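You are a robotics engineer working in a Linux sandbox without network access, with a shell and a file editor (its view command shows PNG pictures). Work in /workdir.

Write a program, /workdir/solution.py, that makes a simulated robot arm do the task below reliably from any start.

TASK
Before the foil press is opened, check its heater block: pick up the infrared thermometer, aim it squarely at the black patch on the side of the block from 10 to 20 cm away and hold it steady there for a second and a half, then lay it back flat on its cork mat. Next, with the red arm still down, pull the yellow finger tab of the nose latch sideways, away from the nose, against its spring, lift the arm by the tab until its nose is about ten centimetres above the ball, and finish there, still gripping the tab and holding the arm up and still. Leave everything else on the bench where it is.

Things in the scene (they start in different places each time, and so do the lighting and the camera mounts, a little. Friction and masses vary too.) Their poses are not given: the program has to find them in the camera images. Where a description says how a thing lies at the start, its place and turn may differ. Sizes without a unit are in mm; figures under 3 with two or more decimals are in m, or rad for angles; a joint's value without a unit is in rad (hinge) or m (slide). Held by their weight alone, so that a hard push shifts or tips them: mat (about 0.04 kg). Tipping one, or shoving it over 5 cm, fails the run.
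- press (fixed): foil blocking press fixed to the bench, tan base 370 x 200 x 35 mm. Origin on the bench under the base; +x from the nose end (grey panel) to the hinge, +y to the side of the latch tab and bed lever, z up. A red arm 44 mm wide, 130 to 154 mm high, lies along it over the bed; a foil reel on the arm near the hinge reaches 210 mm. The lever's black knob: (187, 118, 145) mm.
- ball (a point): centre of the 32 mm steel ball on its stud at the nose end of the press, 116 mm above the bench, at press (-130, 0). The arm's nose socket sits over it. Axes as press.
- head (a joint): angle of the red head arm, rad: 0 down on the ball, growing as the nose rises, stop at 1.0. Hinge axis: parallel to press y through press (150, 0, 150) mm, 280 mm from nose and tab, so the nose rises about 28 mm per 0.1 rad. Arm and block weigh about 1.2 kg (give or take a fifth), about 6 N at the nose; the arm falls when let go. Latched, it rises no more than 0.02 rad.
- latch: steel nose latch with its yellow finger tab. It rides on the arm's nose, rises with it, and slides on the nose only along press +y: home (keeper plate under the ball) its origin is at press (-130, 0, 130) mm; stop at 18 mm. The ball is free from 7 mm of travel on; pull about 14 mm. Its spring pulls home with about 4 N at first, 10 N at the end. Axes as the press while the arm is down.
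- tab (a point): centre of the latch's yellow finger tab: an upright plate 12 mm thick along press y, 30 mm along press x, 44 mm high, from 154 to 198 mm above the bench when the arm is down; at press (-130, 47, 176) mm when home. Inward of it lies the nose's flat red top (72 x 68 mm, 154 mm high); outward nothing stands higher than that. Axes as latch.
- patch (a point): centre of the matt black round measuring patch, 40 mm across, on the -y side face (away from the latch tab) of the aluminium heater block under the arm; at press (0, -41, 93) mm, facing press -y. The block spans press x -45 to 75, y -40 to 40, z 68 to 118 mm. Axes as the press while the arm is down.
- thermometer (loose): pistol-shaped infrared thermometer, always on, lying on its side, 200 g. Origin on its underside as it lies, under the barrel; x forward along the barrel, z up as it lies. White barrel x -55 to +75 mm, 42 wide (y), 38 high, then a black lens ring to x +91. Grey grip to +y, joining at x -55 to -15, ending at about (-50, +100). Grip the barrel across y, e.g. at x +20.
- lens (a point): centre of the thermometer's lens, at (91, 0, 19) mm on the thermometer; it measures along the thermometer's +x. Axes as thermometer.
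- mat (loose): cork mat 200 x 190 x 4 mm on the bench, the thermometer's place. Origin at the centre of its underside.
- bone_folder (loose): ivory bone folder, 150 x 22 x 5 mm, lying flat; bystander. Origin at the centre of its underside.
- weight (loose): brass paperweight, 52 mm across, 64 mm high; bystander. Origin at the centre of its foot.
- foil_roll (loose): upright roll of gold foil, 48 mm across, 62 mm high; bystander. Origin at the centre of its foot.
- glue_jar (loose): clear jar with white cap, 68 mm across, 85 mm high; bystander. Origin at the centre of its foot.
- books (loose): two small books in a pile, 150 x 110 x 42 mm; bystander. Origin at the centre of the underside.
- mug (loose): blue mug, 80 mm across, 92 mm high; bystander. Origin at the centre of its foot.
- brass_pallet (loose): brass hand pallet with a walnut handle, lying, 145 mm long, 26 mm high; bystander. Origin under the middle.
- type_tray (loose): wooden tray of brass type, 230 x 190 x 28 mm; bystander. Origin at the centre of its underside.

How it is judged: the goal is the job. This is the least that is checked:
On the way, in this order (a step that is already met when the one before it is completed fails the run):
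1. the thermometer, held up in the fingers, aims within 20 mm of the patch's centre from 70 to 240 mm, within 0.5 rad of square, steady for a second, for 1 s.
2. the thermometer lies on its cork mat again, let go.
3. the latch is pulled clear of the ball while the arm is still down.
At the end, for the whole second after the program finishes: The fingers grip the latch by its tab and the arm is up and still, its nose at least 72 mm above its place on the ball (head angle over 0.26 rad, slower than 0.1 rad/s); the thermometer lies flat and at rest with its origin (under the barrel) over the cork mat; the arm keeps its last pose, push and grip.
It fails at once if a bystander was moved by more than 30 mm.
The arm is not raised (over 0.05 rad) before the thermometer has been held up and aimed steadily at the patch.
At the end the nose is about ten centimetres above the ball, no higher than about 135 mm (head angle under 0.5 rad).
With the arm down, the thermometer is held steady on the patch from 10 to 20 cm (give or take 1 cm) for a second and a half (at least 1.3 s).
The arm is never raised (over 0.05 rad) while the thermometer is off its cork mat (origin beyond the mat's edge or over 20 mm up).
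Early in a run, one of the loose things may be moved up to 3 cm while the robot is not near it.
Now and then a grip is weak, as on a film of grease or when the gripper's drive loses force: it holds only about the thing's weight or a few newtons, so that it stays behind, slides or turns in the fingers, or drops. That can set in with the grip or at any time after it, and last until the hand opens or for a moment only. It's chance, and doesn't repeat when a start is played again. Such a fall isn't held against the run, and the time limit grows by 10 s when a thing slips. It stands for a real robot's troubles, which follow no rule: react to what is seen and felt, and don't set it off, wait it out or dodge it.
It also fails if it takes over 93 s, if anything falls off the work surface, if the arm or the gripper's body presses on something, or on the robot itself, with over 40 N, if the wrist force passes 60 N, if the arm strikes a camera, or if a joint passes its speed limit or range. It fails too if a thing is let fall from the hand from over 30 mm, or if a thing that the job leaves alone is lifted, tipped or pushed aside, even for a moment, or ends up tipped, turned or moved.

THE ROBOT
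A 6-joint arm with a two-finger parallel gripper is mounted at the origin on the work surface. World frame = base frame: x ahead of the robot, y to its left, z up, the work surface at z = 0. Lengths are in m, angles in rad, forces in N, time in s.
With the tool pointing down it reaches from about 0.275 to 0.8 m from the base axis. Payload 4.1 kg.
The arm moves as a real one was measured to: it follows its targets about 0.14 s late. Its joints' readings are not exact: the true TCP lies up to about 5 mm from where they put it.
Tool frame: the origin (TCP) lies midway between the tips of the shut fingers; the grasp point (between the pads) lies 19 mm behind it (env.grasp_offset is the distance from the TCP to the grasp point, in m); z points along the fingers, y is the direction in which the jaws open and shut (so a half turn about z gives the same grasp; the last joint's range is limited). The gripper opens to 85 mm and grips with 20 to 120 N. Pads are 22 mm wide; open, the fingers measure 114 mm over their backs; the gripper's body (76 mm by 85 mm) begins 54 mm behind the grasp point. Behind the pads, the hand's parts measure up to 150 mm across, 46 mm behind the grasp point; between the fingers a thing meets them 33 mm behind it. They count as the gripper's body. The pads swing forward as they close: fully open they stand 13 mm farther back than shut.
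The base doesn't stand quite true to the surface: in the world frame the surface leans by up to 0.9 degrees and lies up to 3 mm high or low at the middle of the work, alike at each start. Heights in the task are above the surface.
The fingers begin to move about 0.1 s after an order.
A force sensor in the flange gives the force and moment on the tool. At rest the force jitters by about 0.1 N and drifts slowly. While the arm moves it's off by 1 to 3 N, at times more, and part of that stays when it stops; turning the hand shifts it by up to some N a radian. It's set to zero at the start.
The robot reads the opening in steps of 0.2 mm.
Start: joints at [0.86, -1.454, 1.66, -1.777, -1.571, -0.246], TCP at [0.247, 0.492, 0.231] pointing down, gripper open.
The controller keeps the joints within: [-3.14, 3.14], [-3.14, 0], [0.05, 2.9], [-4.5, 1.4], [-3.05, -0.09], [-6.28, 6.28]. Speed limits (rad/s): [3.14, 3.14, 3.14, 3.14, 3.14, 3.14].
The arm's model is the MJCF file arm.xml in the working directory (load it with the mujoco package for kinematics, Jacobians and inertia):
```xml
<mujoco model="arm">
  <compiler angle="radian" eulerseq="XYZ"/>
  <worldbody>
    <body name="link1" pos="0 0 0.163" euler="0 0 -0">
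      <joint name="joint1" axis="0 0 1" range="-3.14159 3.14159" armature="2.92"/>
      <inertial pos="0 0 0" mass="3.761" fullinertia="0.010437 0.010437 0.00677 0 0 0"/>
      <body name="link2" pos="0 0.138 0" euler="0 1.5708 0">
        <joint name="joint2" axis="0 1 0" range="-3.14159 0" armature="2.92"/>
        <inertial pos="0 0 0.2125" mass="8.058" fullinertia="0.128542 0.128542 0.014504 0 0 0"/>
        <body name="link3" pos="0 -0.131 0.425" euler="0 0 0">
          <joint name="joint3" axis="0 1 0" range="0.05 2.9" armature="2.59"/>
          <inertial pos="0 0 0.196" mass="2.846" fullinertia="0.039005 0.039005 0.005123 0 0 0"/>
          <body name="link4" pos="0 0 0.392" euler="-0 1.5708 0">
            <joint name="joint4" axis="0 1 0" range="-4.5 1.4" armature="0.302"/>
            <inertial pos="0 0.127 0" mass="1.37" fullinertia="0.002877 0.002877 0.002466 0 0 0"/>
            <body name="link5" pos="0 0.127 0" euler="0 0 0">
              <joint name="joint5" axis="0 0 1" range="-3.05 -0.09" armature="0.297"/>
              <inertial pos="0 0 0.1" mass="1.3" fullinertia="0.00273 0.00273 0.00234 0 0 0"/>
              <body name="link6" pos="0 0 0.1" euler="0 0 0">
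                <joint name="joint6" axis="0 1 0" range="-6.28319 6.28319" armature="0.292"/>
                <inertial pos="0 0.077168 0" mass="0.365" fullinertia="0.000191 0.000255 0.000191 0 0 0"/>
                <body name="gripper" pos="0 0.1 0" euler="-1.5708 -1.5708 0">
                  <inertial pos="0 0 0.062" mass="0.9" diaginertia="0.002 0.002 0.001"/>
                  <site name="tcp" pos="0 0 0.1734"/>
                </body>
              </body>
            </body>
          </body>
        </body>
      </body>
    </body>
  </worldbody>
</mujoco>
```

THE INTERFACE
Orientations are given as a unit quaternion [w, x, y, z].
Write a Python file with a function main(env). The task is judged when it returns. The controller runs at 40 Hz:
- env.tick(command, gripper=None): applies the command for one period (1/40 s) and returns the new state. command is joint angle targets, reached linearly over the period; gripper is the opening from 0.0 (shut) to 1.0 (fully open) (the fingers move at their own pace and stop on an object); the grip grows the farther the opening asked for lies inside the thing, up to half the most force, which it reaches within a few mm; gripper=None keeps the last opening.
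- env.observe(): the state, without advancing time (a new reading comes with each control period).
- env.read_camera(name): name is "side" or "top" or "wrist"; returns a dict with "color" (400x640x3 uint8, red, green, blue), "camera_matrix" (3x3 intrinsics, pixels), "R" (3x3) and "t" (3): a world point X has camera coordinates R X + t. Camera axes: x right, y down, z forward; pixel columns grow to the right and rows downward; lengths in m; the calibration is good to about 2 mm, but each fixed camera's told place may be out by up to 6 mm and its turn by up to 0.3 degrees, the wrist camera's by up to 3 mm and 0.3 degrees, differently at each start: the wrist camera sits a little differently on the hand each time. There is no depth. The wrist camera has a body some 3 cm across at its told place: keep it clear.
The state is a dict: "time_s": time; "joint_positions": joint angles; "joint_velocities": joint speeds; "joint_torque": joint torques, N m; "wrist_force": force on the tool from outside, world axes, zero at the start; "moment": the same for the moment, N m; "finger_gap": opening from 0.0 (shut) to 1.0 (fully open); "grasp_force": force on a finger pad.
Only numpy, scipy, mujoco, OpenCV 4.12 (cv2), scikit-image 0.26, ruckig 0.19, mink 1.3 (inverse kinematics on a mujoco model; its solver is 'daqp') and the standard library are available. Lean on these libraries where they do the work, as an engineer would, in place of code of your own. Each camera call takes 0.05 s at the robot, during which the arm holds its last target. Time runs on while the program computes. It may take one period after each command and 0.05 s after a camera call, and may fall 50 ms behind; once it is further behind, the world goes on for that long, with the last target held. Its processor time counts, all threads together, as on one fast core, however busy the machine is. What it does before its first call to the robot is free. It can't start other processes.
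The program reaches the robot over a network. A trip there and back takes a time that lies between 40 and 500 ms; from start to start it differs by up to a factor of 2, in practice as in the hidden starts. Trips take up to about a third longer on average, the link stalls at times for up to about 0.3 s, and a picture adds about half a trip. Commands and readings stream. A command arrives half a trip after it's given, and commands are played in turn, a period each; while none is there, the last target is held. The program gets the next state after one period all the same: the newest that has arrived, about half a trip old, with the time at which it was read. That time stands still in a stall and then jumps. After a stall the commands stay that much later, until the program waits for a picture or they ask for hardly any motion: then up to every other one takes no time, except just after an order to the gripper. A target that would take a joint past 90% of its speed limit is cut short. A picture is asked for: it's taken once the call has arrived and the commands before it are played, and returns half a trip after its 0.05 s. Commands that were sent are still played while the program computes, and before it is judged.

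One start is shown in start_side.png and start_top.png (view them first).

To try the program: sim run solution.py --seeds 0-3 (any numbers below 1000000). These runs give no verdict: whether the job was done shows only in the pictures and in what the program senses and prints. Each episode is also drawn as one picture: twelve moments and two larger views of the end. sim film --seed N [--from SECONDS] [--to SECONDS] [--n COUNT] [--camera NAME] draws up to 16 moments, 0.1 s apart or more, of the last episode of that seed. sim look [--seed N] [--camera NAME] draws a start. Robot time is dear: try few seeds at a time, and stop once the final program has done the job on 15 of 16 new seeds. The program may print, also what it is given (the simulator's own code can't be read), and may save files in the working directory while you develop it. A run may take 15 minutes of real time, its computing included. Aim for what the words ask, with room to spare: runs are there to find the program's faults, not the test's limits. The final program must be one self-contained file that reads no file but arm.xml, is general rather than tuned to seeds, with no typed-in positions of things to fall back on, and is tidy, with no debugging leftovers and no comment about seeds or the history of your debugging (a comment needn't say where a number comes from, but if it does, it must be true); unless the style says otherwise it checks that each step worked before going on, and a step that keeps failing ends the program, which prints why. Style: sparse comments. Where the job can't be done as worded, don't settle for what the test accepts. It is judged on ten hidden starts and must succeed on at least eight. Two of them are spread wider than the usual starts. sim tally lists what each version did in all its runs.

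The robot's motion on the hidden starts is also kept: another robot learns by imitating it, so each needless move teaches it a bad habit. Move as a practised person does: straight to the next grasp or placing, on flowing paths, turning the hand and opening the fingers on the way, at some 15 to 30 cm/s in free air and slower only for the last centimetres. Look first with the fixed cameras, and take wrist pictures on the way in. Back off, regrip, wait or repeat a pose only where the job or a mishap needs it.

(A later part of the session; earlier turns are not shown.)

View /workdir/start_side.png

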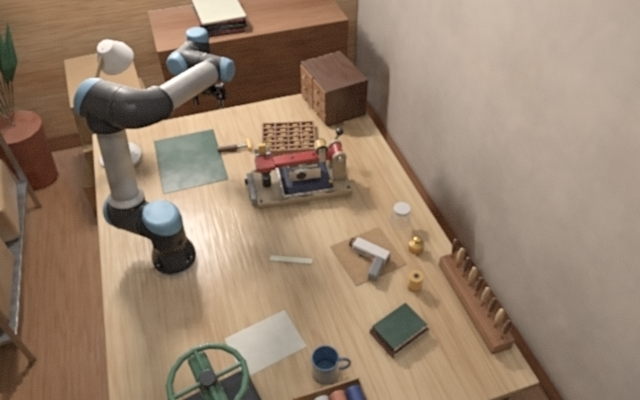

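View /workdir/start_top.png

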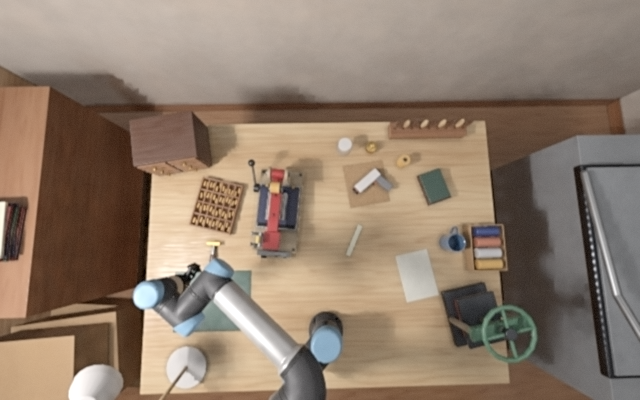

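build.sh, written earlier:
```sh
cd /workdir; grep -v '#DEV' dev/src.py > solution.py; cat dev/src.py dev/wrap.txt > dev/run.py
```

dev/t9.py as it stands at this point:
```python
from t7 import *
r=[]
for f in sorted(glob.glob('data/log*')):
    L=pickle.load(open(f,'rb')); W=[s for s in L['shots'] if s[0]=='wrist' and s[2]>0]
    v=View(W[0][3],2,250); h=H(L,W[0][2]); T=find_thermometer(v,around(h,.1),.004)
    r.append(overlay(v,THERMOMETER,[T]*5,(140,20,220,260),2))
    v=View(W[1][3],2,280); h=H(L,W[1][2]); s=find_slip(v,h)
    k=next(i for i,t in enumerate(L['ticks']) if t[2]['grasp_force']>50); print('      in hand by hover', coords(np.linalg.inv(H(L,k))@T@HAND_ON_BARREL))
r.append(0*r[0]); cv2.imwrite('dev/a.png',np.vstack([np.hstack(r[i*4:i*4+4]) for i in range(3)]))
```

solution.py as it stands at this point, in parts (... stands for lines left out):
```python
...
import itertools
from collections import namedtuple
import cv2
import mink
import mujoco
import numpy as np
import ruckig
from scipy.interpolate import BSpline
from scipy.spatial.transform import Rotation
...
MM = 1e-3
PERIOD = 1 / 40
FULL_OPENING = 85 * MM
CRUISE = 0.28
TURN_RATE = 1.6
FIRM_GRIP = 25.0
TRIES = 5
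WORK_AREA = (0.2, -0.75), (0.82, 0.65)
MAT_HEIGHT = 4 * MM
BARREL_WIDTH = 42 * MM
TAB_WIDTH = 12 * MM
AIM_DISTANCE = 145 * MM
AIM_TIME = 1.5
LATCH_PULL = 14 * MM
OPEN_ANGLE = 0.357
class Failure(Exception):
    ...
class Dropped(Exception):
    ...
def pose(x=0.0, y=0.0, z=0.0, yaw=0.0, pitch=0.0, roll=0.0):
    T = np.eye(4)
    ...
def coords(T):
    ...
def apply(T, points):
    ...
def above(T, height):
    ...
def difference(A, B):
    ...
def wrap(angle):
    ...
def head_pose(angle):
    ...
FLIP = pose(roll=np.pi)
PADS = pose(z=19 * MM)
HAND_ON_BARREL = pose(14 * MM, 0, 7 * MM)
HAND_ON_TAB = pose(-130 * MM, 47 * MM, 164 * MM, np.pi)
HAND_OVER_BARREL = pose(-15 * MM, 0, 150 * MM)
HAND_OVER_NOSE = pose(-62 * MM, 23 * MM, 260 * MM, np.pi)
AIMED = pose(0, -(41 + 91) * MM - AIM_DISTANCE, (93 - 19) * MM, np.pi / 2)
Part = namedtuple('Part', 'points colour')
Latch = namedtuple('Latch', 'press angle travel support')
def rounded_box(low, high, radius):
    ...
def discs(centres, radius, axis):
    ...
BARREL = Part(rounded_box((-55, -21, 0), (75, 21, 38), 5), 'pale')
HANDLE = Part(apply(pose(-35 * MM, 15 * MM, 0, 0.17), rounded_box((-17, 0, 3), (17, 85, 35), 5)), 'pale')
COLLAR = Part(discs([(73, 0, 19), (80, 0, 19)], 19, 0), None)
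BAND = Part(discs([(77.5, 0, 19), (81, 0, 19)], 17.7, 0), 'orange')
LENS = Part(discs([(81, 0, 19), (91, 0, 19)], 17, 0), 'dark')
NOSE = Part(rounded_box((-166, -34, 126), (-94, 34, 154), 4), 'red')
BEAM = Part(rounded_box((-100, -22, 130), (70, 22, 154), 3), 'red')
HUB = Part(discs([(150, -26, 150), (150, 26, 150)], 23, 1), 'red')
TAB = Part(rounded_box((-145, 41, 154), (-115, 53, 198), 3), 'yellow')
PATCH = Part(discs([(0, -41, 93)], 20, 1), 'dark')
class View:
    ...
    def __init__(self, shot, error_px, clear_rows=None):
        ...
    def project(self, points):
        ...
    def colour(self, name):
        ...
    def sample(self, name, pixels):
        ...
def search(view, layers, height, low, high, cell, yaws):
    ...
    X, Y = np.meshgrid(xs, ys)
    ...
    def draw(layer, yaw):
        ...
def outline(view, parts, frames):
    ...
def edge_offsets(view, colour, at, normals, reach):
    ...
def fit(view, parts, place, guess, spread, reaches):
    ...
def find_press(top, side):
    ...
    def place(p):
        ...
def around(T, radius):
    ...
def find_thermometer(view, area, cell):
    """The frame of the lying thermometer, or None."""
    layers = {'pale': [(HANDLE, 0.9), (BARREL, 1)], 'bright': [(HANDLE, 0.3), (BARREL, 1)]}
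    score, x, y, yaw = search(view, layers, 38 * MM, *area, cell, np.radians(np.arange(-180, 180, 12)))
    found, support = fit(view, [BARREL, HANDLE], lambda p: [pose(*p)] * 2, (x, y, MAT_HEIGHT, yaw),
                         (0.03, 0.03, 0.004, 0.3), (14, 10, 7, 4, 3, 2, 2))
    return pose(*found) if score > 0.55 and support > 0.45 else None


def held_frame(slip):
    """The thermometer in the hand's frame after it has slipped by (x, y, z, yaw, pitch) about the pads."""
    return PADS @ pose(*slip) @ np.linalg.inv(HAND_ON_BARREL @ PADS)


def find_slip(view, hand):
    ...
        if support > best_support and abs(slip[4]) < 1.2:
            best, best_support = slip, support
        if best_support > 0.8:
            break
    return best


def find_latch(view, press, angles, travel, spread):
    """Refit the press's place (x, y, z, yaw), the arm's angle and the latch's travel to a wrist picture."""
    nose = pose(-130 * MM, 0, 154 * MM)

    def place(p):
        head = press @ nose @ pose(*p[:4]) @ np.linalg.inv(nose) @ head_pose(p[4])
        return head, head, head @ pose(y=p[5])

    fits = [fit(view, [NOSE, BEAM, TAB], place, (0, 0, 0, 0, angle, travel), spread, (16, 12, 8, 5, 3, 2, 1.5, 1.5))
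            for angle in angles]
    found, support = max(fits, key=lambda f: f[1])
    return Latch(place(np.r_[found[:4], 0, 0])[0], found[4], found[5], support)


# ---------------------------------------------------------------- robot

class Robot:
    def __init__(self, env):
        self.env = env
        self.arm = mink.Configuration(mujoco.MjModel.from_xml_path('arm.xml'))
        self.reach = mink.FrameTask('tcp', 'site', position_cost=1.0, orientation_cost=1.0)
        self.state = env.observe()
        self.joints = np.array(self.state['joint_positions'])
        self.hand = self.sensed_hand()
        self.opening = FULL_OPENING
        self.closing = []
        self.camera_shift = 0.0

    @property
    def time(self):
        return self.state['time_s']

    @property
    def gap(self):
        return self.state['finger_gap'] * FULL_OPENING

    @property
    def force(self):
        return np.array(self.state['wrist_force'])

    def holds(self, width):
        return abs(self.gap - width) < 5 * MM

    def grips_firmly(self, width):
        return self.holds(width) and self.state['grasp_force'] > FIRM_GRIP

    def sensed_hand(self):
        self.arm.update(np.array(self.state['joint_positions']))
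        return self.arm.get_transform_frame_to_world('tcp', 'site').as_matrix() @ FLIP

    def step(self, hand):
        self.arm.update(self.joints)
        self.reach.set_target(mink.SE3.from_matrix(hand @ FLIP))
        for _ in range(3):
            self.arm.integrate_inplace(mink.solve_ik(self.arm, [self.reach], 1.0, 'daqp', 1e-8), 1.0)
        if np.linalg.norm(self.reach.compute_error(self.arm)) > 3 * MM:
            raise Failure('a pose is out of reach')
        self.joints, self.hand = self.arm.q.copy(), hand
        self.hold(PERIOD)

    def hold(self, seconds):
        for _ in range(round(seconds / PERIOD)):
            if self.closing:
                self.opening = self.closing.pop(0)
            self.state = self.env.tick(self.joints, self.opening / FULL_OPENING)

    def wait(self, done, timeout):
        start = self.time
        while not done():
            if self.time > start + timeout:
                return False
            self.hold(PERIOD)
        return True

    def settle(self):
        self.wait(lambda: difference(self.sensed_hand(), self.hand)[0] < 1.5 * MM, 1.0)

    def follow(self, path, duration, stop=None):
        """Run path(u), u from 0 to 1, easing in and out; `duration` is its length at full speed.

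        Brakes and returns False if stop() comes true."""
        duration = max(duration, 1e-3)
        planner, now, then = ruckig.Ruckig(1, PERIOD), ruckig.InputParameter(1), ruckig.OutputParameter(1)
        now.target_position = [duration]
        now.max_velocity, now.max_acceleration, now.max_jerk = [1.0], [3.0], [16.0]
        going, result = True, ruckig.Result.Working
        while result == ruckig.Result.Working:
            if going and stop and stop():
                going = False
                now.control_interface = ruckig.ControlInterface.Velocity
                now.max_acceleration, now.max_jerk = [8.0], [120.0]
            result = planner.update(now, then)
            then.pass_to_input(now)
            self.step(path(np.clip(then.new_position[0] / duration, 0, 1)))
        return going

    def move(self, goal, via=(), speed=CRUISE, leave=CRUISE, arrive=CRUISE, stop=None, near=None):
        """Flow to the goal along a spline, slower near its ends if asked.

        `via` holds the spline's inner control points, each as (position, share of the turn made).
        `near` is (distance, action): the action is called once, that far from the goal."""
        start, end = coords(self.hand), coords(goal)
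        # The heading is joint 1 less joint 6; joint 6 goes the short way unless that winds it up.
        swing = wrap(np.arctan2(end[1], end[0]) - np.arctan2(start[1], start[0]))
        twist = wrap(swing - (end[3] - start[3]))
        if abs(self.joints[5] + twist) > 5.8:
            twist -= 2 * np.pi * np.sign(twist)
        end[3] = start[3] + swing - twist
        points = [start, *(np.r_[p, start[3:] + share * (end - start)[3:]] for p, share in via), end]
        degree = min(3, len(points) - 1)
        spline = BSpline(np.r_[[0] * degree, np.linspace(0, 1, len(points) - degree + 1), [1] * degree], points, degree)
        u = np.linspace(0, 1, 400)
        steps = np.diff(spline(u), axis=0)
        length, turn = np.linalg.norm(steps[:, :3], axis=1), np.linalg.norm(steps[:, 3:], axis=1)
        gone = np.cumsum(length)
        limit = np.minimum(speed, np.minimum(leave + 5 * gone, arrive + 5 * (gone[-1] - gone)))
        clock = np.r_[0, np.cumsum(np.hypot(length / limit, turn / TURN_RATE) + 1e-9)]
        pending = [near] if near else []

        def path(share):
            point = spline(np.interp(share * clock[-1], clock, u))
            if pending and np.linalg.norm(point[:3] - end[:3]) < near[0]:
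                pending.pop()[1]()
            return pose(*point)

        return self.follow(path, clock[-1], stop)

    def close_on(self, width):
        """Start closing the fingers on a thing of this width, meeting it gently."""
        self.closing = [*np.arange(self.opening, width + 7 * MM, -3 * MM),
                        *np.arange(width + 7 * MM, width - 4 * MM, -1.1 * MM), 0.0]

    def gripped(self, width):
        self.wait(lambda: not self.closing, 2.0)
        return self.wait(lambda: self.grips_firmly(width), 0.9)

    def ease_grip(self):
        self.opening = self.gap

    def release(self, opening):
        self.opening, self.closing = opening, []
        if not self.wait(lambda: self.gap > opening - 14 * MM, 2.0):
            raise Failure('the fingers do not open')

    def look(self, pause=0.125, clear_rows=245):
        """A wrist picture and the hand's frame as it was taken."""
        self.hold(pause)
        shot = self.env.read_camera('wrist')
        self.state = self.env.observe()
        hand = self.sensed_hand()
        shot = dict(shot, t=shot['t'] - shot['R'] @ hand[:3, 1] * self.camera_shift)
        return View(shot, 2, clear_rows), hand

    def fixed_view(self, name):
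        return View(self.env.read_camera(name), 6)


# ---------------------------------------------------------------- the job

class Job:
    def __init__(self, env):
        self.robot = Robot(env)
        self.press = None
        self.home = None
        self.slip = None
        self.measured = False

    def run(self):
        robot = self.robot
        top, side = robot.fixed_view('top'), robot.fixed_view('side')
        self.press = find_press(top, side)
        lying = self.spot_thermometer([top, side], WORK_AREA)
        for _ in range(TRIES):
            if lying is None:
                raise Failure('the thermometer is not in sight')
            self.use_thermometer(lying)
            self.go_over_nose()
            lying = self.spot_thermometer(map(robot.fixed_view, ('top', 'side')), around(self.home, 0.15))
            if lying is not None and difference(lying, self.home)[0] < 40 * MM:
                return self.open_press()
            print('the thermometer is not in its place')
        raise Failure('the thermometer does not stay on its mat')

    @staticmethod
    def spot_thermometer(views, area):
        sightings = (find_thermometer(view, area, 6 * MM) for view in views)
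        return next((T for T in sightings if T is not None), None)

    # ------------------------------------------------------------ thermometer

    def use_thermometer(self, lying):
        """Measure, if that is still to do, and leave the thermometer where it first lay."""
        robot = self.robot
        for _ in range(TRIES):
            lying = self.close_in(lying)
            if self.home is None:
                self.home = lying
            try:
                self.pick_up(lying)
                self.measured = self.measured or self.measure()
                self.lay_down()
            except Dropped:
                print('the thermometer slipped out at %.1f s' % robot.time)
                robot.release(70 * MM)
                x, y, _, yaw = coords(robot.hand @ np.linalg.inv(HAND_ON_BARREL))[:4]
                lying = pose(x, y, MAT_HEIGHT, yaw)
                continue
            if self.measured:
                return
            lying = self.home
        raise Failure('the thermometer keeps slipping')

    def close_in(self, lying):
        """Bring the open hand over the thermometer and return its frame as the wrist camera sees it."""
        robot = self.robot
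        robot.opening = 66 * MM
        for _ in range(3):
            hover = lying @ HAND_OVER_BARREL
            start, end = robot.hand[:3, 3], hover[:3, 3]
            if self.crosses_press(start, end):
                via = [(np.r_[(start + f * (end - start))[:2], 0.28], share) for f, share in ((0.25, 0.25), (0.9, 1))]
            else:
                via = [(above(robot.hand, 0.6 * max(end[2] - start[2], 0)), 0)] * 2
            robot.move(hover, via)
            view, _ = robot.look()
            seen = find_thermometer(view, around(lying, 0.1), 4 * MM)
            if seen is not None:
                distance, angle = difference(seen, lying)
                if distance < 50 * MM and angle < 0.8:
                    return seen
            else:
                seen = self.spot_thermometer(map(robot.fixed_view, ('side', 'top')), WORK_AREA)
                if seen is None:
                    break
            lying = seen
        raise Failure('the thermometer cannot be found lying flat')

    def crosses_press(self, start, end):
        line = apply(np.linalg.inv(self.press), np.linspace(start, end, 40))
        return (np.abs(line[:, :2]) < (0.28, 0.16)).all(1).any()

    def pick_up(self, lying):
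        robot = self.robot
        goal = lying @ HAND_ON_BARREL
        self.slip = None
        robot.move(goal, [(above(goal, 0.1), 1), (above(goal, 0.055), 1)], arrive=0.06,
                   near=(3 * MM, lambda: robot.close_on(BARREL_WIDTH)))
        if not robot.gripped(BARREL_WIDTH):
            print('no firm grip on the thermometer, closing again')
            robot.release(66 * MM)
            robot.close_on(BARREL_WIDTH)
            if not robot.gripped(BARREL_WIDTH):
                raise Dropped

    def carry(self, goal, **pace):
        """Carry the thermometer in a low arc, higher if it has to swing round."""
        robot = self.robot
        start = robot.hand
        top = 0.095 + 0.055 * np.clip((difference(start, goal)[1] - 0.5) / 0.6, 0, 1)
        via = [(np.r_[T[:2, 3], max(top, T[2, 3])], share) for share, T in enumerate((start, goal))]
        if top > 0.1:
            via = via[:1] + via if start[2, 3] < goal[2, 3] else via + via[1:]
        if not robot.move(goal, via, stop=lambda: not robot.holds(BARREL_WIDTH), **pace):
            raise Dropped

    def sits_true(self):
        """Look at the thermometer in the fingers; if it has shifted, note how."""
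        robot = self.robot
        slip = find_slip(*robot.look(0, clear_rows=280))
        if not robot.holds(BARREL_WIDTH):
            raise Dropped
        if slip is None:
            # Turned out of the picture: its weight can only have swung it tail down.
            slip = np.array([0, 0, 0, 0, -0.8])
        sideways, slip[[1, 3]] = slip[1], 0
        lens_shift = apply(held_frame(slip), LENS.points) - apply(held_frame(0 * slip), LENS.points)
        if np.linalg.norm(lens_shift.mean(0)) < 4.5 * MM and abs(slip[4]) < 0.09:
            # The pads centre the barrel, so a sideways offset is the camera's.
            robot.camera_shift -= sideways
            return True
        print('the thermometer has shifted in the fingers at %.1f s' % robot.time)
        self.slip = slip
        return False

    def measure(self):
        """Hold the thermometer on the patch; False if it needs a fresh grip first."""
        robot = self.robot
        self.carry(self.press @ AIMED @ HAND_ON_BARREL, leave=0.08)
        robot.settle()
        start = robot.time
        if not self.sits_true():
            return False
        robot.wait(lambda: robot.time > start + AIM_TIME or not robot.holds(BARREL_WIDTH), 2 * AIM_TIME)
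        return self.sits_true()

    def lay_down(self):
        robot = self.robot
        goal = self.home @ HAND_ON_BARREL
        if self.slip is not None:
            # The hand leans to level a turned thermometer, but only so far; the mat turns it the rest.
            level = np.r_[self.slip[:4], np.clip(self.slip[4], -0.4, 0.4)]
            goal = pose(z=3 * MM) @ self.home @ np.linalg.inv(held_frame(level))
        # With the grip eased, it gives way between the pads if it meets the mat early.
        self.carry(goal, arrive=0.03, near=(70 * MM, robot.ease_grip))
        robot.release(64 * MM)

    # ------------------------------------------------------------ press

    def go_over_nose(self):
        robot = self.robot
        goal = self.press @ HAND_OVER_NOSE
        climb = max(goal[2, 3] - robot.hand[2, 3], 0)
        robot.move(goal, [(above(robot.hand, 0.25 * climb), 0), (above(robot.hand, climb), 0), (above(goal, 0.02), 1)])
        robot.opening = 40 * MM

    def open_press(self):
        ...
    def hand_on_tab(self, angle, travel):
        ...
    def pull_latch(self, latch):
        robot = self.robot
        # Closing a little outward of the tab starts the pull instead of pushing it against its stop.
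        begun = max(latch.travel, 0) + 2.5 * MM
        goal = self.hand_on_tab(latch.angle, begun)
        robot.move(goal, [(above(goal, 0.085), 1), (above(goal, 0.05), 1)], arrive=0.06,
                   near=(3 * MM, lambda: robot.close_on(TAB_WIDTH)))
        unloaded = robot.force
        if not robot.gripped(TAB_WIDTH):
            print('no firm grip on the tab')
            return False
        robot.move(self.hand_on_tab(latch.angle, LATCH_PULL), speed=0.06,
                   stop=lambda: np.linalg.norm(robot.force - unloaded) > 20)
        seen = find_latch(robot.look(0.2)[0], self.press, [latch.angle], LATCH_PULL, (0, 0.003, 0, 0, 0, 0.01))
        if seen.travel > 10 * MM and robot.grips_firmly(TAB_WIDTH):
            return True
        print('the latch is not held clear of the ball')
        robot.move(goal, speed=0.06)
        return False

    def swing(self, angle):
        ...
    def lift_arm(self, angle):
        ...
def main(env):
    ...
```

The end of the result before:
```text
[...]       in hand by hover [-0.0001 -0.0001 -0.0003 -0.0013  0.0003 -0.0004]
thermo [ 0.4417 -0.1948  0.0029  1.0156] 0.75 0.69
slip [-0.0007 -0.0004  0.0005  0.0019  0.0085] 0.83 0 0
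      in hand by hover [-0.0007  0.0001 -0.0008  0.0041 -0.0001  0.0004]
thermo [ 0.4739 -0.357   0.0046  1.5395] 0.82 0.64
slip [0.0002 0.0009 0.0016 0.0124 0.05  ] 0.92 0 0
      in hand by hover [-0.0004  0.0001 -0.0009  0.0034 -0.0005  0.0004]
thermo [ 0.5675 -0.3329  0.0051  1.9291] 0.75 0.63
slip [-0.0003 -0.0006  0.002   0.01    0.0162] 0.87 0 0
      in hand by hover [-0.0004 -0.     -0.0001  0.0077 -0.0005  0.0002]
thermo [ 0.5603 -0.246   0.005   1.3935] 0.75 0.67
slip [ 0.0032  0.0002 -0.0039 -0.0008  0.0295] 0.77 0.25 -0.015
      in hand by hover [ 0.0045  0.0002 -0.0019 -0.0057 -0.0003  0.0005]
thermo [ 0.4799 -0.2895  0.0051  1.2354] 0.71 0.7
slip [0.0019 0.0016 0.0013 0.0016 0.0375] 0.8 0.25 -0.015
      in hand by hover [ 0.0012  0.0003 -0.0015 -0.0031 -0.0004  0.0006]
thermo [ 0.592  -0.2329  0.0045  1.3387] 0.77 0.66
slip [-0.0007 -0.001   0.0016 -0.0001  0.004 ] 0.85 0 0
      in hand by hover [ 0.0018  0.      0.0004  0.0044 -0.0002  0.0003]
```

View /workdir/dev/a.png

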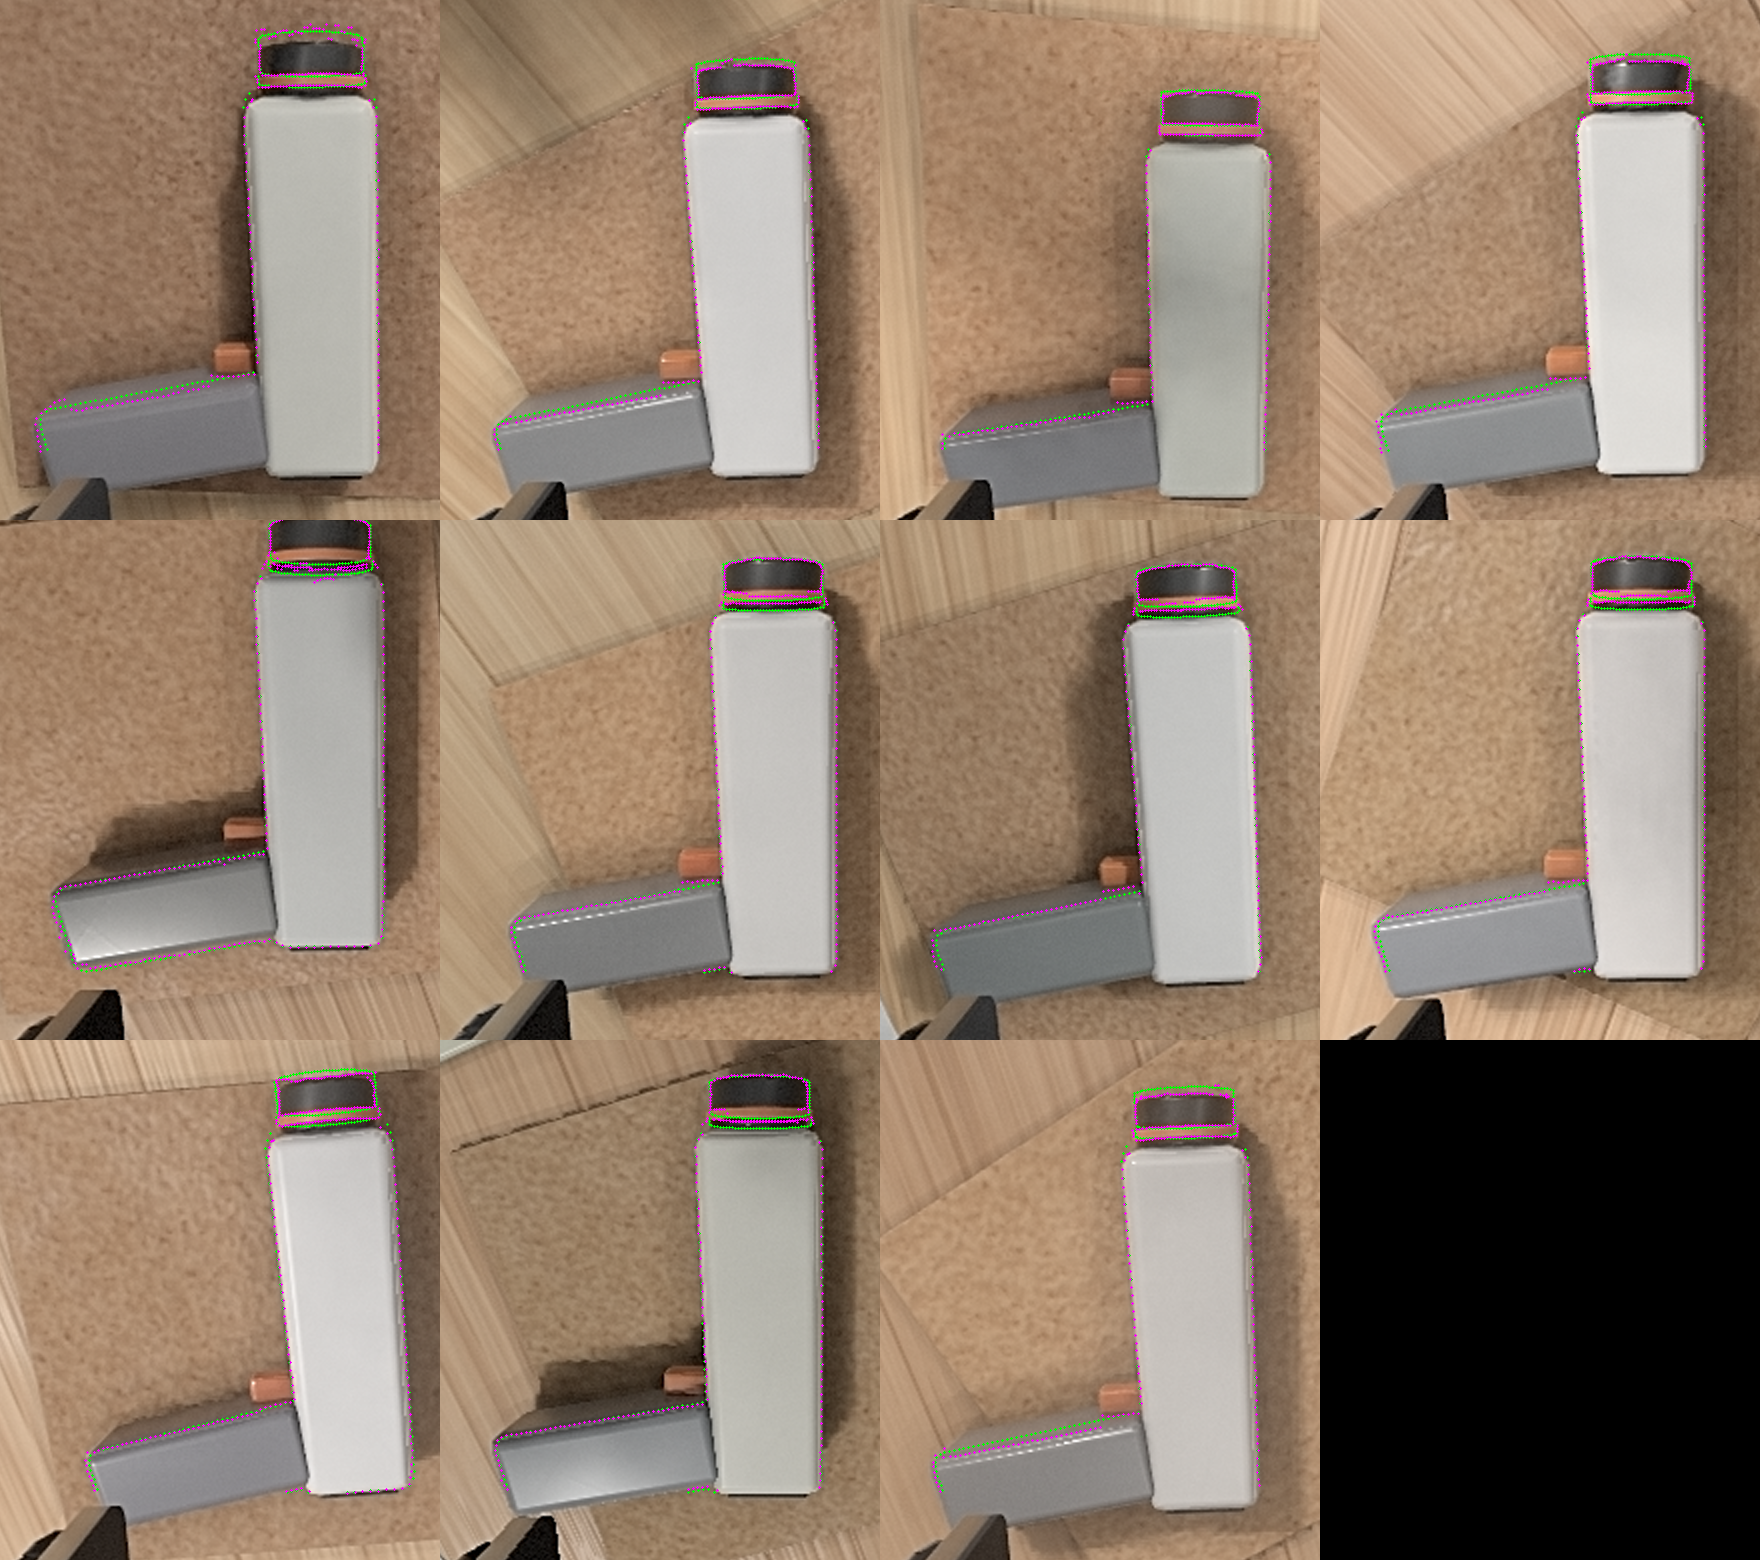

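```bash
cd /workdir; python - <<'E'
s=open('dev/src.py').read()
s=s.replace("THERMOMETER = [BARREL, HANDLE, COLLAR, BAND, LENS]\n","")
s=s.replace("""    parts = THERMOMETER if view.centre[2] < 0.6 else THERMOMETER[:2]
    found, support = fit(view, parts, lambda p: [pose(*p)] * len(parts),""","""    found, support = fit(view, [BARREL, HANDLE], lambda p: [pose(*p)] * 2,""")
s=s.replace("rounded_box((-17, 0, 25), (17, 85, 35), 5)","rounded_box((-17, 0, 25), (16, 86, 35), 5)")
open('dev/src.py','w').write(s)
E
sed -i 's/THERMOMETER,\[T\]\*5/[BARREL,HANDLE],[T]*2/; s/2,250/2,268/' dev/t9.py; python dev/t9.py
```

```text
thermo [ 0.4401 -0.2441  0.0061  1.4195] 0.76 0.73
slip [-0.0002  0.0001  0.0027  0.016   0.026 ] 0.87 0 0
      in hand by hover [-0.0002 -0.0001  0.0023  0.0057 -0.0001  0.0003]
thermo [ 0.6384 -0.2642  0.0031  0.9181] 0.76 0.95
slip [-0.0007  0.0002 -0.0003  0.0038  0.0141] 0.8 0 0
      in hand by hover [-0.0002  0.      0.0004  0.0036 -0.      0.0004]
thermo [ 0.5762 -0.4096  0.0039  1.6015] 0.69 0.93
slip [-0.0001  0.0021  0.0035  0.019   0.0514] 0.83 0 0
      in hand by hover [-0.0001 -0.      0.0009  0.0096 -0.0006  0.0006]
thermo [ 0.5554 -0.4071  0.0049  0.8573] 0.78 0.87
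slip [-0.0004 -0.0008  0.0014  0.008   0.0161] 0.84 0 0
      in hand by hover [-0.0001  0.      0.001   0.0001 -0.0001  0.0002]
thermo [ 0.4997 -0.2877  0.0047 -1.9031] 0.74 0.94
slip [0.0004 0.0002 0.0009 0.0047 0.0107] 0.9 0 0
      in hand by hover [ 0.0003 -0.0001  0.0002 -0.007   0.0003 -0.0004]
thermo [ 0.442  -0.1944  0.0032  1.0134] 0.75 0.89
slip [-0.0007 -0.0004  0.0005  0.0019  0.0085] 0.83 0 0
      in hand by hover [-0.0001  0.0001 -0.0005  0.0019 -0.0001  0.0004]
thermo [ 0.4737 -0.3565  0.0054  1.5322] 0.83 0.88
slip [0.0002 0.0009 0.0016 0.0124 0.05  ] 0.92 0 0
      in hand by hover [ 0.0002  0.0002 -0.0001 -0.0039 -0.0005  0.0004]
thermo [ 0.5673 -0.3326  0.0048  1.9228] 0.75 0.9
slip [-0.0003 -0.0006  0.002   0.01    0.0162] 0.87 0 0
      in hand by hover [-0.0001  0.     -0.0004  0.0014 -0.0005  0.0002]
thermo [ 0.56   -0.2465  0.0037  1.3835] 0.75 0.82
slip [ 0.0032  0.0002 -0.0039 -0.0008  0.0295] 0.77 0.25 -0.015
      in hand by hover [ 0.004   0.0004 -0.0033 -0.0156 -0.0003  0.0005]
thermo [ 0.48   -0.2891  0.0036  1.2345] 0.71 0.96
slip [0.0019 0.0016 0.0013 0.0016 0.0375] 0.8 0.25 -0.015
      in hand by hover [ 0.0016  0.0003 -0.0029 -0.004  -0.0004  0.0006]
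thermo [ 0.5914 -0.2347  0.0041  1.3352] 0.77 0.93
slip [-0.0007 -0.001   0.0016 -0.0001  0.004 ] 0.85 0 0
      in hand by hover [-0.0001  0.0001 -0.      0.0009 -0.0002  0.0003]
```

```bash
cd /workdir; python - <<'E'
s=open('dev/src.py').read()
def rep(a,b,n=1):
    global s
    assert s.count(a)>=1,a
    s=s.replace(a,b)
def between(a,b,new):
    global s
    i=s.index(a); j=s.index(b,i); s=s[:i]+new+s[j:]
between("def held_frame(","def find_latch(",'''def held_frame(seat):
    """The thermometer in the hand's frame; `seat` is its (x, y, z, yaw, pitch) about the pads, off the planned grip."""
    return PADS @ pose(*seat) @ np.linalg.inv(HAND_ON_BARREL @ PADS)


def find_seat(view, hand, expected):
    """How the thermometer sits between the pads, or None if it is not seen there."""
    best, best_support = None, 0.55
    for pitch, drop in itertools.product((0, -0.25, -0.5, -0.75, 0.25), (0, -15 * MM)):
        seat, support = fit(view, [BARREL, COLLAR, BAND, LENS], lambda p: [hand @ held_frame(p)] * 4,
                            expected + (0, 0, drop, 0, pitch), (0.02, 0.005, 0.02, 0.02, 0.3), (12, 8, 5, 3, 2, 1, 1))
        if support > best_support and abs(seat[4]) < 1.2:
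            best, best_support = seat, support
        if best_support > 0.7:
            break
    print('seat', best, round(best_support, 2), pitch, drop) #DEV
    return best


''')
between("    def gripped(","    def release(",'''    def finish_closing(self):
        self.hold(len(self.closing) * PERIOD)

''')
rep("    def look(self, pause=0.125, clear_rows=245):","    def look(self, pause, clear_rows=245):")
rep("view, _ = robot.look()\n            robot.fixed_view('side') #DEV\n","view, _ = robot.look(0.125, clear_rows=255)\n")
rep("        self.slip = None\n        self.measured","        self.seat = None\n        self.slip = None\n        self.measured")
between("    def pick_up(","    def carry(",'''    def pick_up(self, lying):
        robot = self.robot
        goal = lying @ HAND_ON_BARREL
        robot.move(goal, [(above(goal, 0.1), 1), (above(goal, 0.055), 1)], arrive=0.06,
                   near=(3 * MM, lambda: robot.close_on(BARREL_WIDTH)))
        for _ in range(2):
            robot.finish_closing()
            self.seat, self.slip = find_seat(*robot.look(0.1, clear_rows=280), np.zeros(5)), None
            if self.seat is not None and robot.wait(lambda: robot.grips_firmly(BARREL_WIDTH), 0.5):
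                # The pads centre the barrel, so a sideways offset is the camera's.
                robot.camera_shift -= self.seat[1]
                self.seat[1] = 0
                return
            print('no firm grip on the thermometer')
            robot.release(66 * MM)
            robot.close_on(BARREL_WIDTH)
        raise Dropped

''')
between("    def sits_true(","    # ------------------------------------------------------------ press",'''    def sits_true(self):
        """Whether the thermometer sits in the fingers as it was gripped; if not, note how it has slipped."""
        robot = self.robot
        seat = find_seat(*robot.look(0, clear_rows=280), self.seat)
        if not robot.holds(BARREL_WIDTH):
            raise Dropped
        if seat is None:
            # Out of the picture: its weight swings it tail down and draws it from the pads.
            self.slip = np.array([0, 0, -15 * MM, 0, -0.8])
        else:
            lens_shift = apply(held_frame(seat), LENS.points) - apply(held_frame(self.seat), LENS.points)
            if np.linalg.norm(lens_shift.mean(0)) < 4.5 * MM and abs(seat[4] - self.seat[4]) < 0.09:
                return True
            self.slip = (seat - self.seat) * (1, 0, 1, 0, 1)
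        print('the thermometer has shifted in the fingers at %.1f s' % robot.time)
        return False

    def measure(self):
        """Hold the thermometer on the patch; False if it needs a fresh grip first."""
        robot = self.robot
        # Heights count from where it lay, which cancels the wrist camera's error in height.
        self.carry(pose(z=self.home[2, 3] - MAT_HEIGHT) @ self.press @ AIMED @ HAND_ON_BARREL, leave=0.08)
        robot.settle()
        start = robot.time
        if not self.sits_true():
            return False
        robot.fixed_view('side') #DEV
        robot.wait(lambda: robot.time > start + AIM_TIME or not robot.holds(BARREL_WIDTH), 2 * AIM_TIME)
        return self.sits_true()

    def lay_down(self):
        robot = self.robot
        if self.slip is None:
            self.carry(pose(z=self.lift_off) @ self.home @ HAND_ON_BARREL, arrive=0.03)
        else:
            # The hand leans to level a turned thermometer, but only so far; the mat turns it the rest.
            level = np.r_[self.slip[:4], np.clip(self.slip[4], -0.4, 0.4)]
            goal = pose(z=self.lift_off) @ self.home @ np.linalg.inv(held_frame(level))
            self.carry(pose(z=6 * MM) @ goal, arrive=0.02)
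            robot.settle()
            load = robot.force[2]
            robot.move(pose(z=-4 * MM) @ goal, speed=0.007, stop=lambda: robot.force[2] > load + 2.5)
        robot.release(64 * MM)

''')
rep("pose(z=self.lift_off) @ ","")
rep("""        unloaded = robot.force
        if not robot.gripped(TAB_WIDTH):""","""        unloaded = robot.force
        robot.finish_closing()
        if not robot.wait(lambda: robot.grips_firmly(TAB_WIDTH), 0.9):""")
rep("        if seen.travel > 10 * MM and robot.grips_firmly(TAB_WIDTH):","        spring = (unloaded - robot.force) @ self.press[:3, 1]\n        if seen.travel > 10 * MM and spring > 4 and robot.grips_firmly(TAB_WIDTH):")
open('dev/src.py','w').write(s)
E
sh dev/build.sh; sed -n '/^# -* robot/,$p' dev/src.py
```

```text
# ---------------------------------------------------------------- robot

class Robot:
    def __init__(self, env):
        self.env = env
        self.arm = mink.Configuration(mujoco.MjModel.from_xml_path('arm.xml'))
        self.reach = mink.FrameTask('tcp', 'site', position_cost=1.0, orientation_cost=1.0)
        self.state = env.observe()
        self.joints = np.array(self.state['joint_positions'])
        self.hand = self.sensed_hand()
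        self.opening = FULL_OPENING
        self.closing = []
        self.camera_shift = 0.0

    @property
    def time(self):
        return self.state['time_s']

    @property
    def gap(self):
        return self.state['finger_gap'] * FULL_OPENING

    @property
    def force(self):
        return np.array(self.state['wrist_force'])

    def holds(self, width):
        return abs(self.gap - width) < 5 * MM

    def grips_firmly(self, width):
        return self.holds(width) and self.state['grasp_force'] > FIRM_GRIP

    def sensed_hand(self):
        self.arm.update(np.array(self.state['joint_positions']))
        return self.arm.get_transform_frame_to_world('tcp', 'site').as_matrix() @ FLIP

    def step(self, hand):
        self.arm.update(self.joints)
        self.reach.set_target(mink.SE3.from_matrix(hand @ FLIP))
        for _ in range(3):
            self.arm.integrate_inplace(mink.solve_ik(self.arm, [self.reach], 1.0, 'daqp', 1e-8), 1.0)
        if np.linalg.norm(self.reach.compute_error(self.arm)) > 3 * MM:
            raise Failure('a pose is out of reach')
        self.joints, self.hand = self.arm.q.copy(), hand
        self.hold(PERIOD)

    def hold(self, seconds):
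        for _ in range(round(seconds / PERIOD)):
            if self.closing:
                self.opening = self.closing.pop(0)
            self.state = self.env.tick(self.joints, self.opening / FULL_OPENING)

    def wait(self, done, timeout):
        start = self.time
        while not done():
            if self.time > start + timeout:
                return False
            self.hold(PERIOD)
        return True

    def settle(self):
        self.wait(lambda: difference(self.sensed_hand(), self.hand)[0] < 1.5 * MM, 1.0)

    def follow(self, path, duration, stop=None):
        """Run path(u), u from 0 to 1, easing in and out; `duration` is its length at full speed.

        Brakes and returns False if stop() comes true."""
        duration = max(duration, 1e-3)
        planner, now, then = ruckig.Ruckig(1, PERIOD), ruckig.InputParameter(1), ruckig.OutputParameter(1)
        now.target_position = [duration]
        now.max_velocity, now.max_acceleration, now.max_jerk = [1.0], [3.0], [16.0]
        going, result = True, ruckig.Result.Working
        while result == ruckig.Result.Working:
            if going and stop and stop():
                going = False
                now.control_interface = ruckig.ControlInterface.Velocity
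                now.max_acceleration, now.max_jerk = [8.0], [120.0]
            result = planner.update(now, then)
            then.pass_to_input(now)
            self.step(path(np.clip(then.new_position[0] / duration, 0, 1)))
        return going

    def move(self, goal, via=(), speed=CRUISE, leave=CRUISE, arrive=CRUISE, stop=None, near=None):
        """Flow to the goal along a spline, slower near its ends if asked.

        `via` holds the spline's inner control points, each as (position, share of the turn made).
        `near` is (distance, action): the action is called once, that far from the goal."""
        start, end = coords(self.hand), coords(goal)
        # The heading is joint 1 less joint 6; joint 6 goes the short way unless that winds it up.
        swing = wrap(np.arctan2(end[1], end[0]) - np.arctan2(start[1], start[0]))
        twist = wrap(swing - (end[3] - start[3]))
        if abs(self.joints[5] + twist) > 5.8:
            twist -= 2 * np.pi * np.sign(twist)
        end[3] = start[3] + swing - twist
        points = [start, *(np.r_[p, start[3:] + share * (end - start)[3:]] for p, share in via), end]
        degree = min(3, len(points) - 1)
        spline = BSpline(np.r_[[0] * degree, np.linspace(0, 1, len(points) - degree + 1), [1] * degree], points, degree)
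        u = np.linspace(0, 1, 400)
        steps = np.diff(spline(u), axis=0)
        length, turn = np.linalg.norm(steps[:, :3], axis=1), np.linalg.norm(steps[:, 3:], axis=1)
        gone = np.cumsum(length)
        limit = np.minimum(speed, np.minimum(leave + 5 * gone, arrive + 5 * (gone[-1] - gone)))
        clock = np.r_[0, np.cumsum(np.hypot(length / limit, turn / TURN_RATE) + 1e-9)]
        pending = [near] if near else []

        def path(share):
            point = spline(np.interp(share * clock[-1], clock, u))
            if pending and np.linalg.norm(point[:3] - end[:3]) < near[0]:
                pending.pop()[1]()
            return pose(*point)

        return self.follow(path, clock[-1], stop)

    def close_on(self, width):
        """Start closing the fingers on a thing of this width, meeting it gently."""
        self.closing = [*np.arange(self.opening, width + 7 * MM, -3 * MM),
                        *np.arange(width + 7 * MM, width - 4 * MM, -1.1 * MM), 0.0]

    def finish_closing(self):
        self.hold(len(self.closing) * PERIOD)

    def release(self, opening):
        self.opening, self.closing = opening, []
        if not self.wait(lambda: self.gap > opening - 14 * MM, 2.0):
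            raise Failure('the fingers do not open')

    def look(self, pause, clear_rows=245):
        """A wrist picture and the hand's frame as it was taken."""
        self.hold(pause)
        shot = self.env.read_camera('wrist')
        self.state = self.env.observe()
        hand = self.sensed_hand()
        shot = dict(shot, t=shot['t'] - shot['R'] @ hand[:3, 1] * self.camera_shift)
        return View(shot, 2, clear_rows), hand

    def fixed_view(self, name):
        return View(self.env.read_camera(name), 6)


# ---------------------------------------------------------------- the job

class Job:
    def __init__(self, env):
        self.robot = Robot(env)
        self.press = None
        self.home = None
        self.seat = None
        self.slip = None
        self.measured = False

    def run(self):
        robot = self.robot
        top, side = robot.fixed_view('top'), robot.fixed_view('side')
        self.press = find_press(top, side)
        lying = self.spot_thermometer([top, side], WORK_AREA)
        for _ in range(TRIES):
            if lying is None:
                raise Failure('the thermometer is not in sight')
            self.use_thermometer(lying)
            self.go_over_nose()
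            lying = self.spot_thermometer(map(robot.fixed_view, ('top', 'side')), around(self.home, 0.15))
            if lying is not None and difference(lying, self.home)[0] < 40 * MM:
                return self.open_press()
            print('the thermometer is not in its place')
        raise Failure('the thermometer does not stay on its mat')

    @staticmethod
    def spot_thermometer(views, area):
        sightings = (find_thermometer(view, area, 6 * MM) for view in views)
        return next((T for T in sightings if T is not None), None)

    # ------------------------------------------------------------ thermometer

    def use_thermometer(self, lying):
        """Measure, if that is still to do, and leave the thermometer where it first lay."""
        robot = self.robot
        for _ in range(TRIES):
            lying = self.close_in(lying)
            if self.home is None:
                self.home = lying
            try:
                self.pick_up(lying)
                self.measured = self.measured or self.measure()
                self.lay_down()
            except Dropped:
                print('the thermometer slipped out at %.1f s' % robot.time)
                robot.release(70 * MM)
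                x, y, _, yaw = coords(robot.hand @ np.linalg.inv(HAND_ON_BARREL))[:4]
                lying = pose(x, y, MAT_HEIGHT, yaw)
                continue
            if self.measured:
                return
            lying = self.home
        raise Failure('the thermometer keeps slipping')

    def close_in(self, lying):
        """Bring the open hand over the thermometer and return its frame as the wrist camera sees it."""
        robot = self.robot
        robot.opening = 66 * MM
        for _ in range(3):
            hover = lying @ HAND_OVER_BARREL
            start, end = robot.hand[:3, 3], hover[:3, 3]
            if self.crosses_press(start, end):
                via = [(np.r_[(start + f * (end - start))[:2], 0.28], share) for f, share in ((0.25, 0.25), (0.9, 1))]
            else:
                via = [(above(robot.hand, 0.6 * max(end[2] - start[2], 0)), 0)] * 2
            robot.move(hover, via)
            view, _ = robot.look(0.125, clear_rows=255)
            seen = find_thermometer(view, around(lying, 0.1), 4 * MM)
            if seen is not None:
                distance, angle = difference(seen, lying)
                if distance < 50 * MM and angle < 0.8:
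                    return seen
            else:
                seen = self.spot_thermometer(map(robot.fixed_view, ('side', 'top')), WORK_AREA)
                if seen is None:
                    break
            lying = seen
        raise Failure('the thermometer cannot be found lying flat')

    def crosses_press(self, start, end):
        line = apply(np.linalg.inv(self.press), np.linspace(start, end, 40))
        return (np.abs(line[:, :2]) < (0.28, 0.16)).all(1).any()

    def pick_up(self, lying):
        robot = self.robot
        goal = lying @ HAND_ON_BARREL
        robot.move(goal, [(above(goal, 0.1), 1), (above(goal, 0.055), 1)], arrive=0.06,
                   near=(3 * MM, lambda: robot.close_on(BARREL_WIDTH)))
        for _ in range(2):
            robot.finish_closing()
            self.seat, self.slip = find_seat(*robot.look(0.1, clear_rows=280), np.zeros(5)), None
            if self.seat is not None and robot.wait(lambda: robot.grips_firmly(BARREL_WIDTH), 0.5):
                # The pads centre the barrel, so a sideways offset is the camera's.
                robot.camera_shift -= self.seat[1]
                self.seat[1] = 0
                return
            print('no firm grip on the thermometer')
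            robot.release(66 * MM)
            robot.close_on(BARREL_WIDTH)
        raise Dropped

    def carry(self, goal, **pace):
        """Carry the thermometer in a low arc, higher if it has to swing round."""
        robot = self.robot
        start = robot.hand
        top = 0.095 + 0.055 * np.clip((difference(start, goal)[1] - 0.5) / 0.6, 0, 1)
        via = [(np.r_[T[:2, 3], max(top, T[2, 3])], share) for share, T in enumerate((start, goal))]
        if top > 0.1:
            via = via[:1] + via if start[2, 3] < goal[2, 3] else via + via[1:]
        if not robot.move(goal, via, stop=lambda: not robot.holds(BARREL_WIDTH), **pace):
            raise Dropped

    def sits_true(self):
        """Whether the thermometer sits in the fingers as it was gripped; if not, note how it has slipped."""
        robot = self.robot
        seat = find_seat(*robot.look(0, clear_rows=280), self.seat)
        if not robot.holds(BARREL_WIDTH):
            raise Dropped
        if seat is None:
            # Out of the picture: its weight swings it tail down and draws it from the pads.
            self.slip = np.array([0, 0, -15 * MM, 0, -0.8])
        else:
            lens_shift = apply(held_frame(seat), LENS.points) - apply(held_frame(self.seat), LENS.points)
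            if np.linalg.norm(lens_shift.mean(0)) < 4.5 * MM and abs(seat[4] - self.seat[4]) < 0.09:
                return True
            self.slip = (seat - self.seat) * (1, 0, 1, 0, 1)
        print('the thermometer has shifted in the fingers at %.1f s' % robot.time)
        return False

    def measure(self):
        """Hold the thermometer on the patch; False if it needs a fresh grip first."""
        robot = self.robot
        # Heights count from where it lay, which cancels the wrist camera's error in height.
        self.carry(pose(z=self.home[2, 3] - MAT_HEIGHT) @ self.press @ AIMED @ HAND_ON_BARREL, leave=0.08)
        robot.settle()
        start = robot.time
        if not self.sits_true():
            return False
        robot.fixed_view('side') #DEV
        robot.wait(lambda: robot.time > start + AIM_TIME or not robot.holds(BARREL_WIDTH), 2 * AIM_TIME)
        return self.sits_true()

    def lay_down(self):
        robot = self.robot
        if self.slip is None:
            self.carry(self.home @ HAND_ON_BARREL, arrive=0.03)
        else:
            # The hand leans to level a turned thermometer, but only so far; the mat turns it the rest.
            level = np.r_[self.slip[:4], np.clip(self.slip[4], -0.4, 0.4)]
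            goal = self.home @ np.linalg.inv(held_frame(level))
            self.carry(pose(z=6 * MM) @ goal, arrive=0.02)
            robot.settle()
            load = robot.force[2]
            robot.move(pose(z=-4 * MM) @ goal, speed=0.007, stop=lambda: robot.force[2] > load + 2.5)
        robot.release(64 * MM)

    # ------------------------------------------------------------ press

    def go_over_nose(self):
        robot = self.robot
        goal = self.press @ HAND_OVER_NOSE
        climb = max(goal[2, 3] - robot.hand[2, 3], 0)
        robot.move(goal, [(above(robot.hand, 0.25 * climb), 0), (above(robot.hand, climb), 0), (above(goal, 0.02), 1)])
        robot.opening = 40 * MM

    def open_press(self):
        robot = self.robot
        angles, spread = [0.0], (0.02, 0.02, 0.006, 0.04, 0, 0)
        for _ in range(TRIES):
            latch = find_latch(robot.look(0)[0], self.press, angles, 0, spread)
            if latch.support < 0.4:
                raise Failure('the latch cannot be made out')
            self.press = latch.press
            if self.pull_latch(latch) and self.lift_arm(latch.angle):
                return print('done at %.1f s' % robot.time)
            robot.release(40 * MM)
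            goal = self.press @ HAND_OVER_NOSE
            robot.move(goal, [(above(robot.hand, max(0.27 - robot.hand[2, 3], 0.01)), 0)] * 2)
            robot.settle()
            # A fallen arm may rest on the ball instead of latching again.
            angles, spread = [0.0, 0.07, 0.14], (0.0005, 0.001, 0, 0, 0.1, 0.01)
        raise Failure('the tab keeps slipping')

    def hand_on_tab(self, angle, travel):
        return self.press @ head_pose(angle) @ pose(y=travel) @ HAND_ON_TAB

    def pull_latch(self, latch):
        robot = self.robot
        # Closing a little outward of the tab starts the pull instead of pushing it against its stop.
        begun = max(latch.travel, 0) + 2.5 * MM
        goal = self.hand_on_tab(latch.angle, begun)
        robot.move(goal, [(above(goal, 0.085), 1), (above(goal, 0.05), 1)], arrive=0.06,
                   near=(3 * MM, lambda: robot.close_on(TAB_WIDTH)))
        unloaded = robot.force
        robot.finish_closing()
        if not robot.wait(lambda: robot.grips_firmly(TAB_WIDTH), 0.9):
            print('no firm grip on the tab')
            return False
        robot.move(self.hand_on_tab(latch.angle, LATCH_PULL), speed=0.06,
                   stop=lambda: np.linalg.norm(robot.force - unloaded) > 20)
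        seen = find_latch(robot.look(0.2)[0], self.press, [latch.angle], LATCH_PULL, (0, 0.003, 0, 0, 0, 0.01))
        print('pull force', self.press[:3, :3].T @ (robot.force - unloaded)) #DEV
        spring = (unloaded - robot.force) @ self.press[:3, 1]
        if seen.travel > 10 * MM and spring > 4 and robot.grips_firmly(TAB_WIDTH):
            return True
        print('the latch is not held clear of the ball')
        robot.move(goal, speed=0.06)
        return False

    def swing(self, angle):
        """Turn the hand about the press's hinge; False if the tab is lost or the arm resists."""
        robot = self.robot
        grip, force = np.linalg.inv(self.press) @ robot.hand, robot.force
        return robot.follow(lambda u: self.press @ head_pose(u * angle) @ grip, abs(angle) / 0.42,
                            lambda: not robot.holds(TAB_WIDTH) or np.linalg.norm(robot.force - force) > 28)

    def lift_arm(self, angle):
        robot = self.robot
        for _ in range(2):
            if not self.swing(OPEN_ANGLE - angle):
                break
            robot.settle()
            angle = find_latch(robot.look(0.1)[0], self.press, [OPEN_ANGLE, OPEN_ANGLE - 0.07], LATCH_PULL,
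                               (0, 0, 0, 0, 0.1, 0.01)).angle
            print('lift force', self.press[:3, :3].T @ robot.force, robot.gap) #DEV
            if not robot.grips_firmly(TAB_WIDTH) or angle < OPEN_ANGLE - 0.07:
                break
            if angle > OPEN_ANGLE - 0.03:
                return True
        print('the tab slipped at %.1f s' % robot.time)
        if robot.holds(TAB_WIDTH):
            self.swing(-angle)
        return False


def main(env):
    try:
        Job(env).run()
    except Failure as reason:
        print('stopped:', reason)
```

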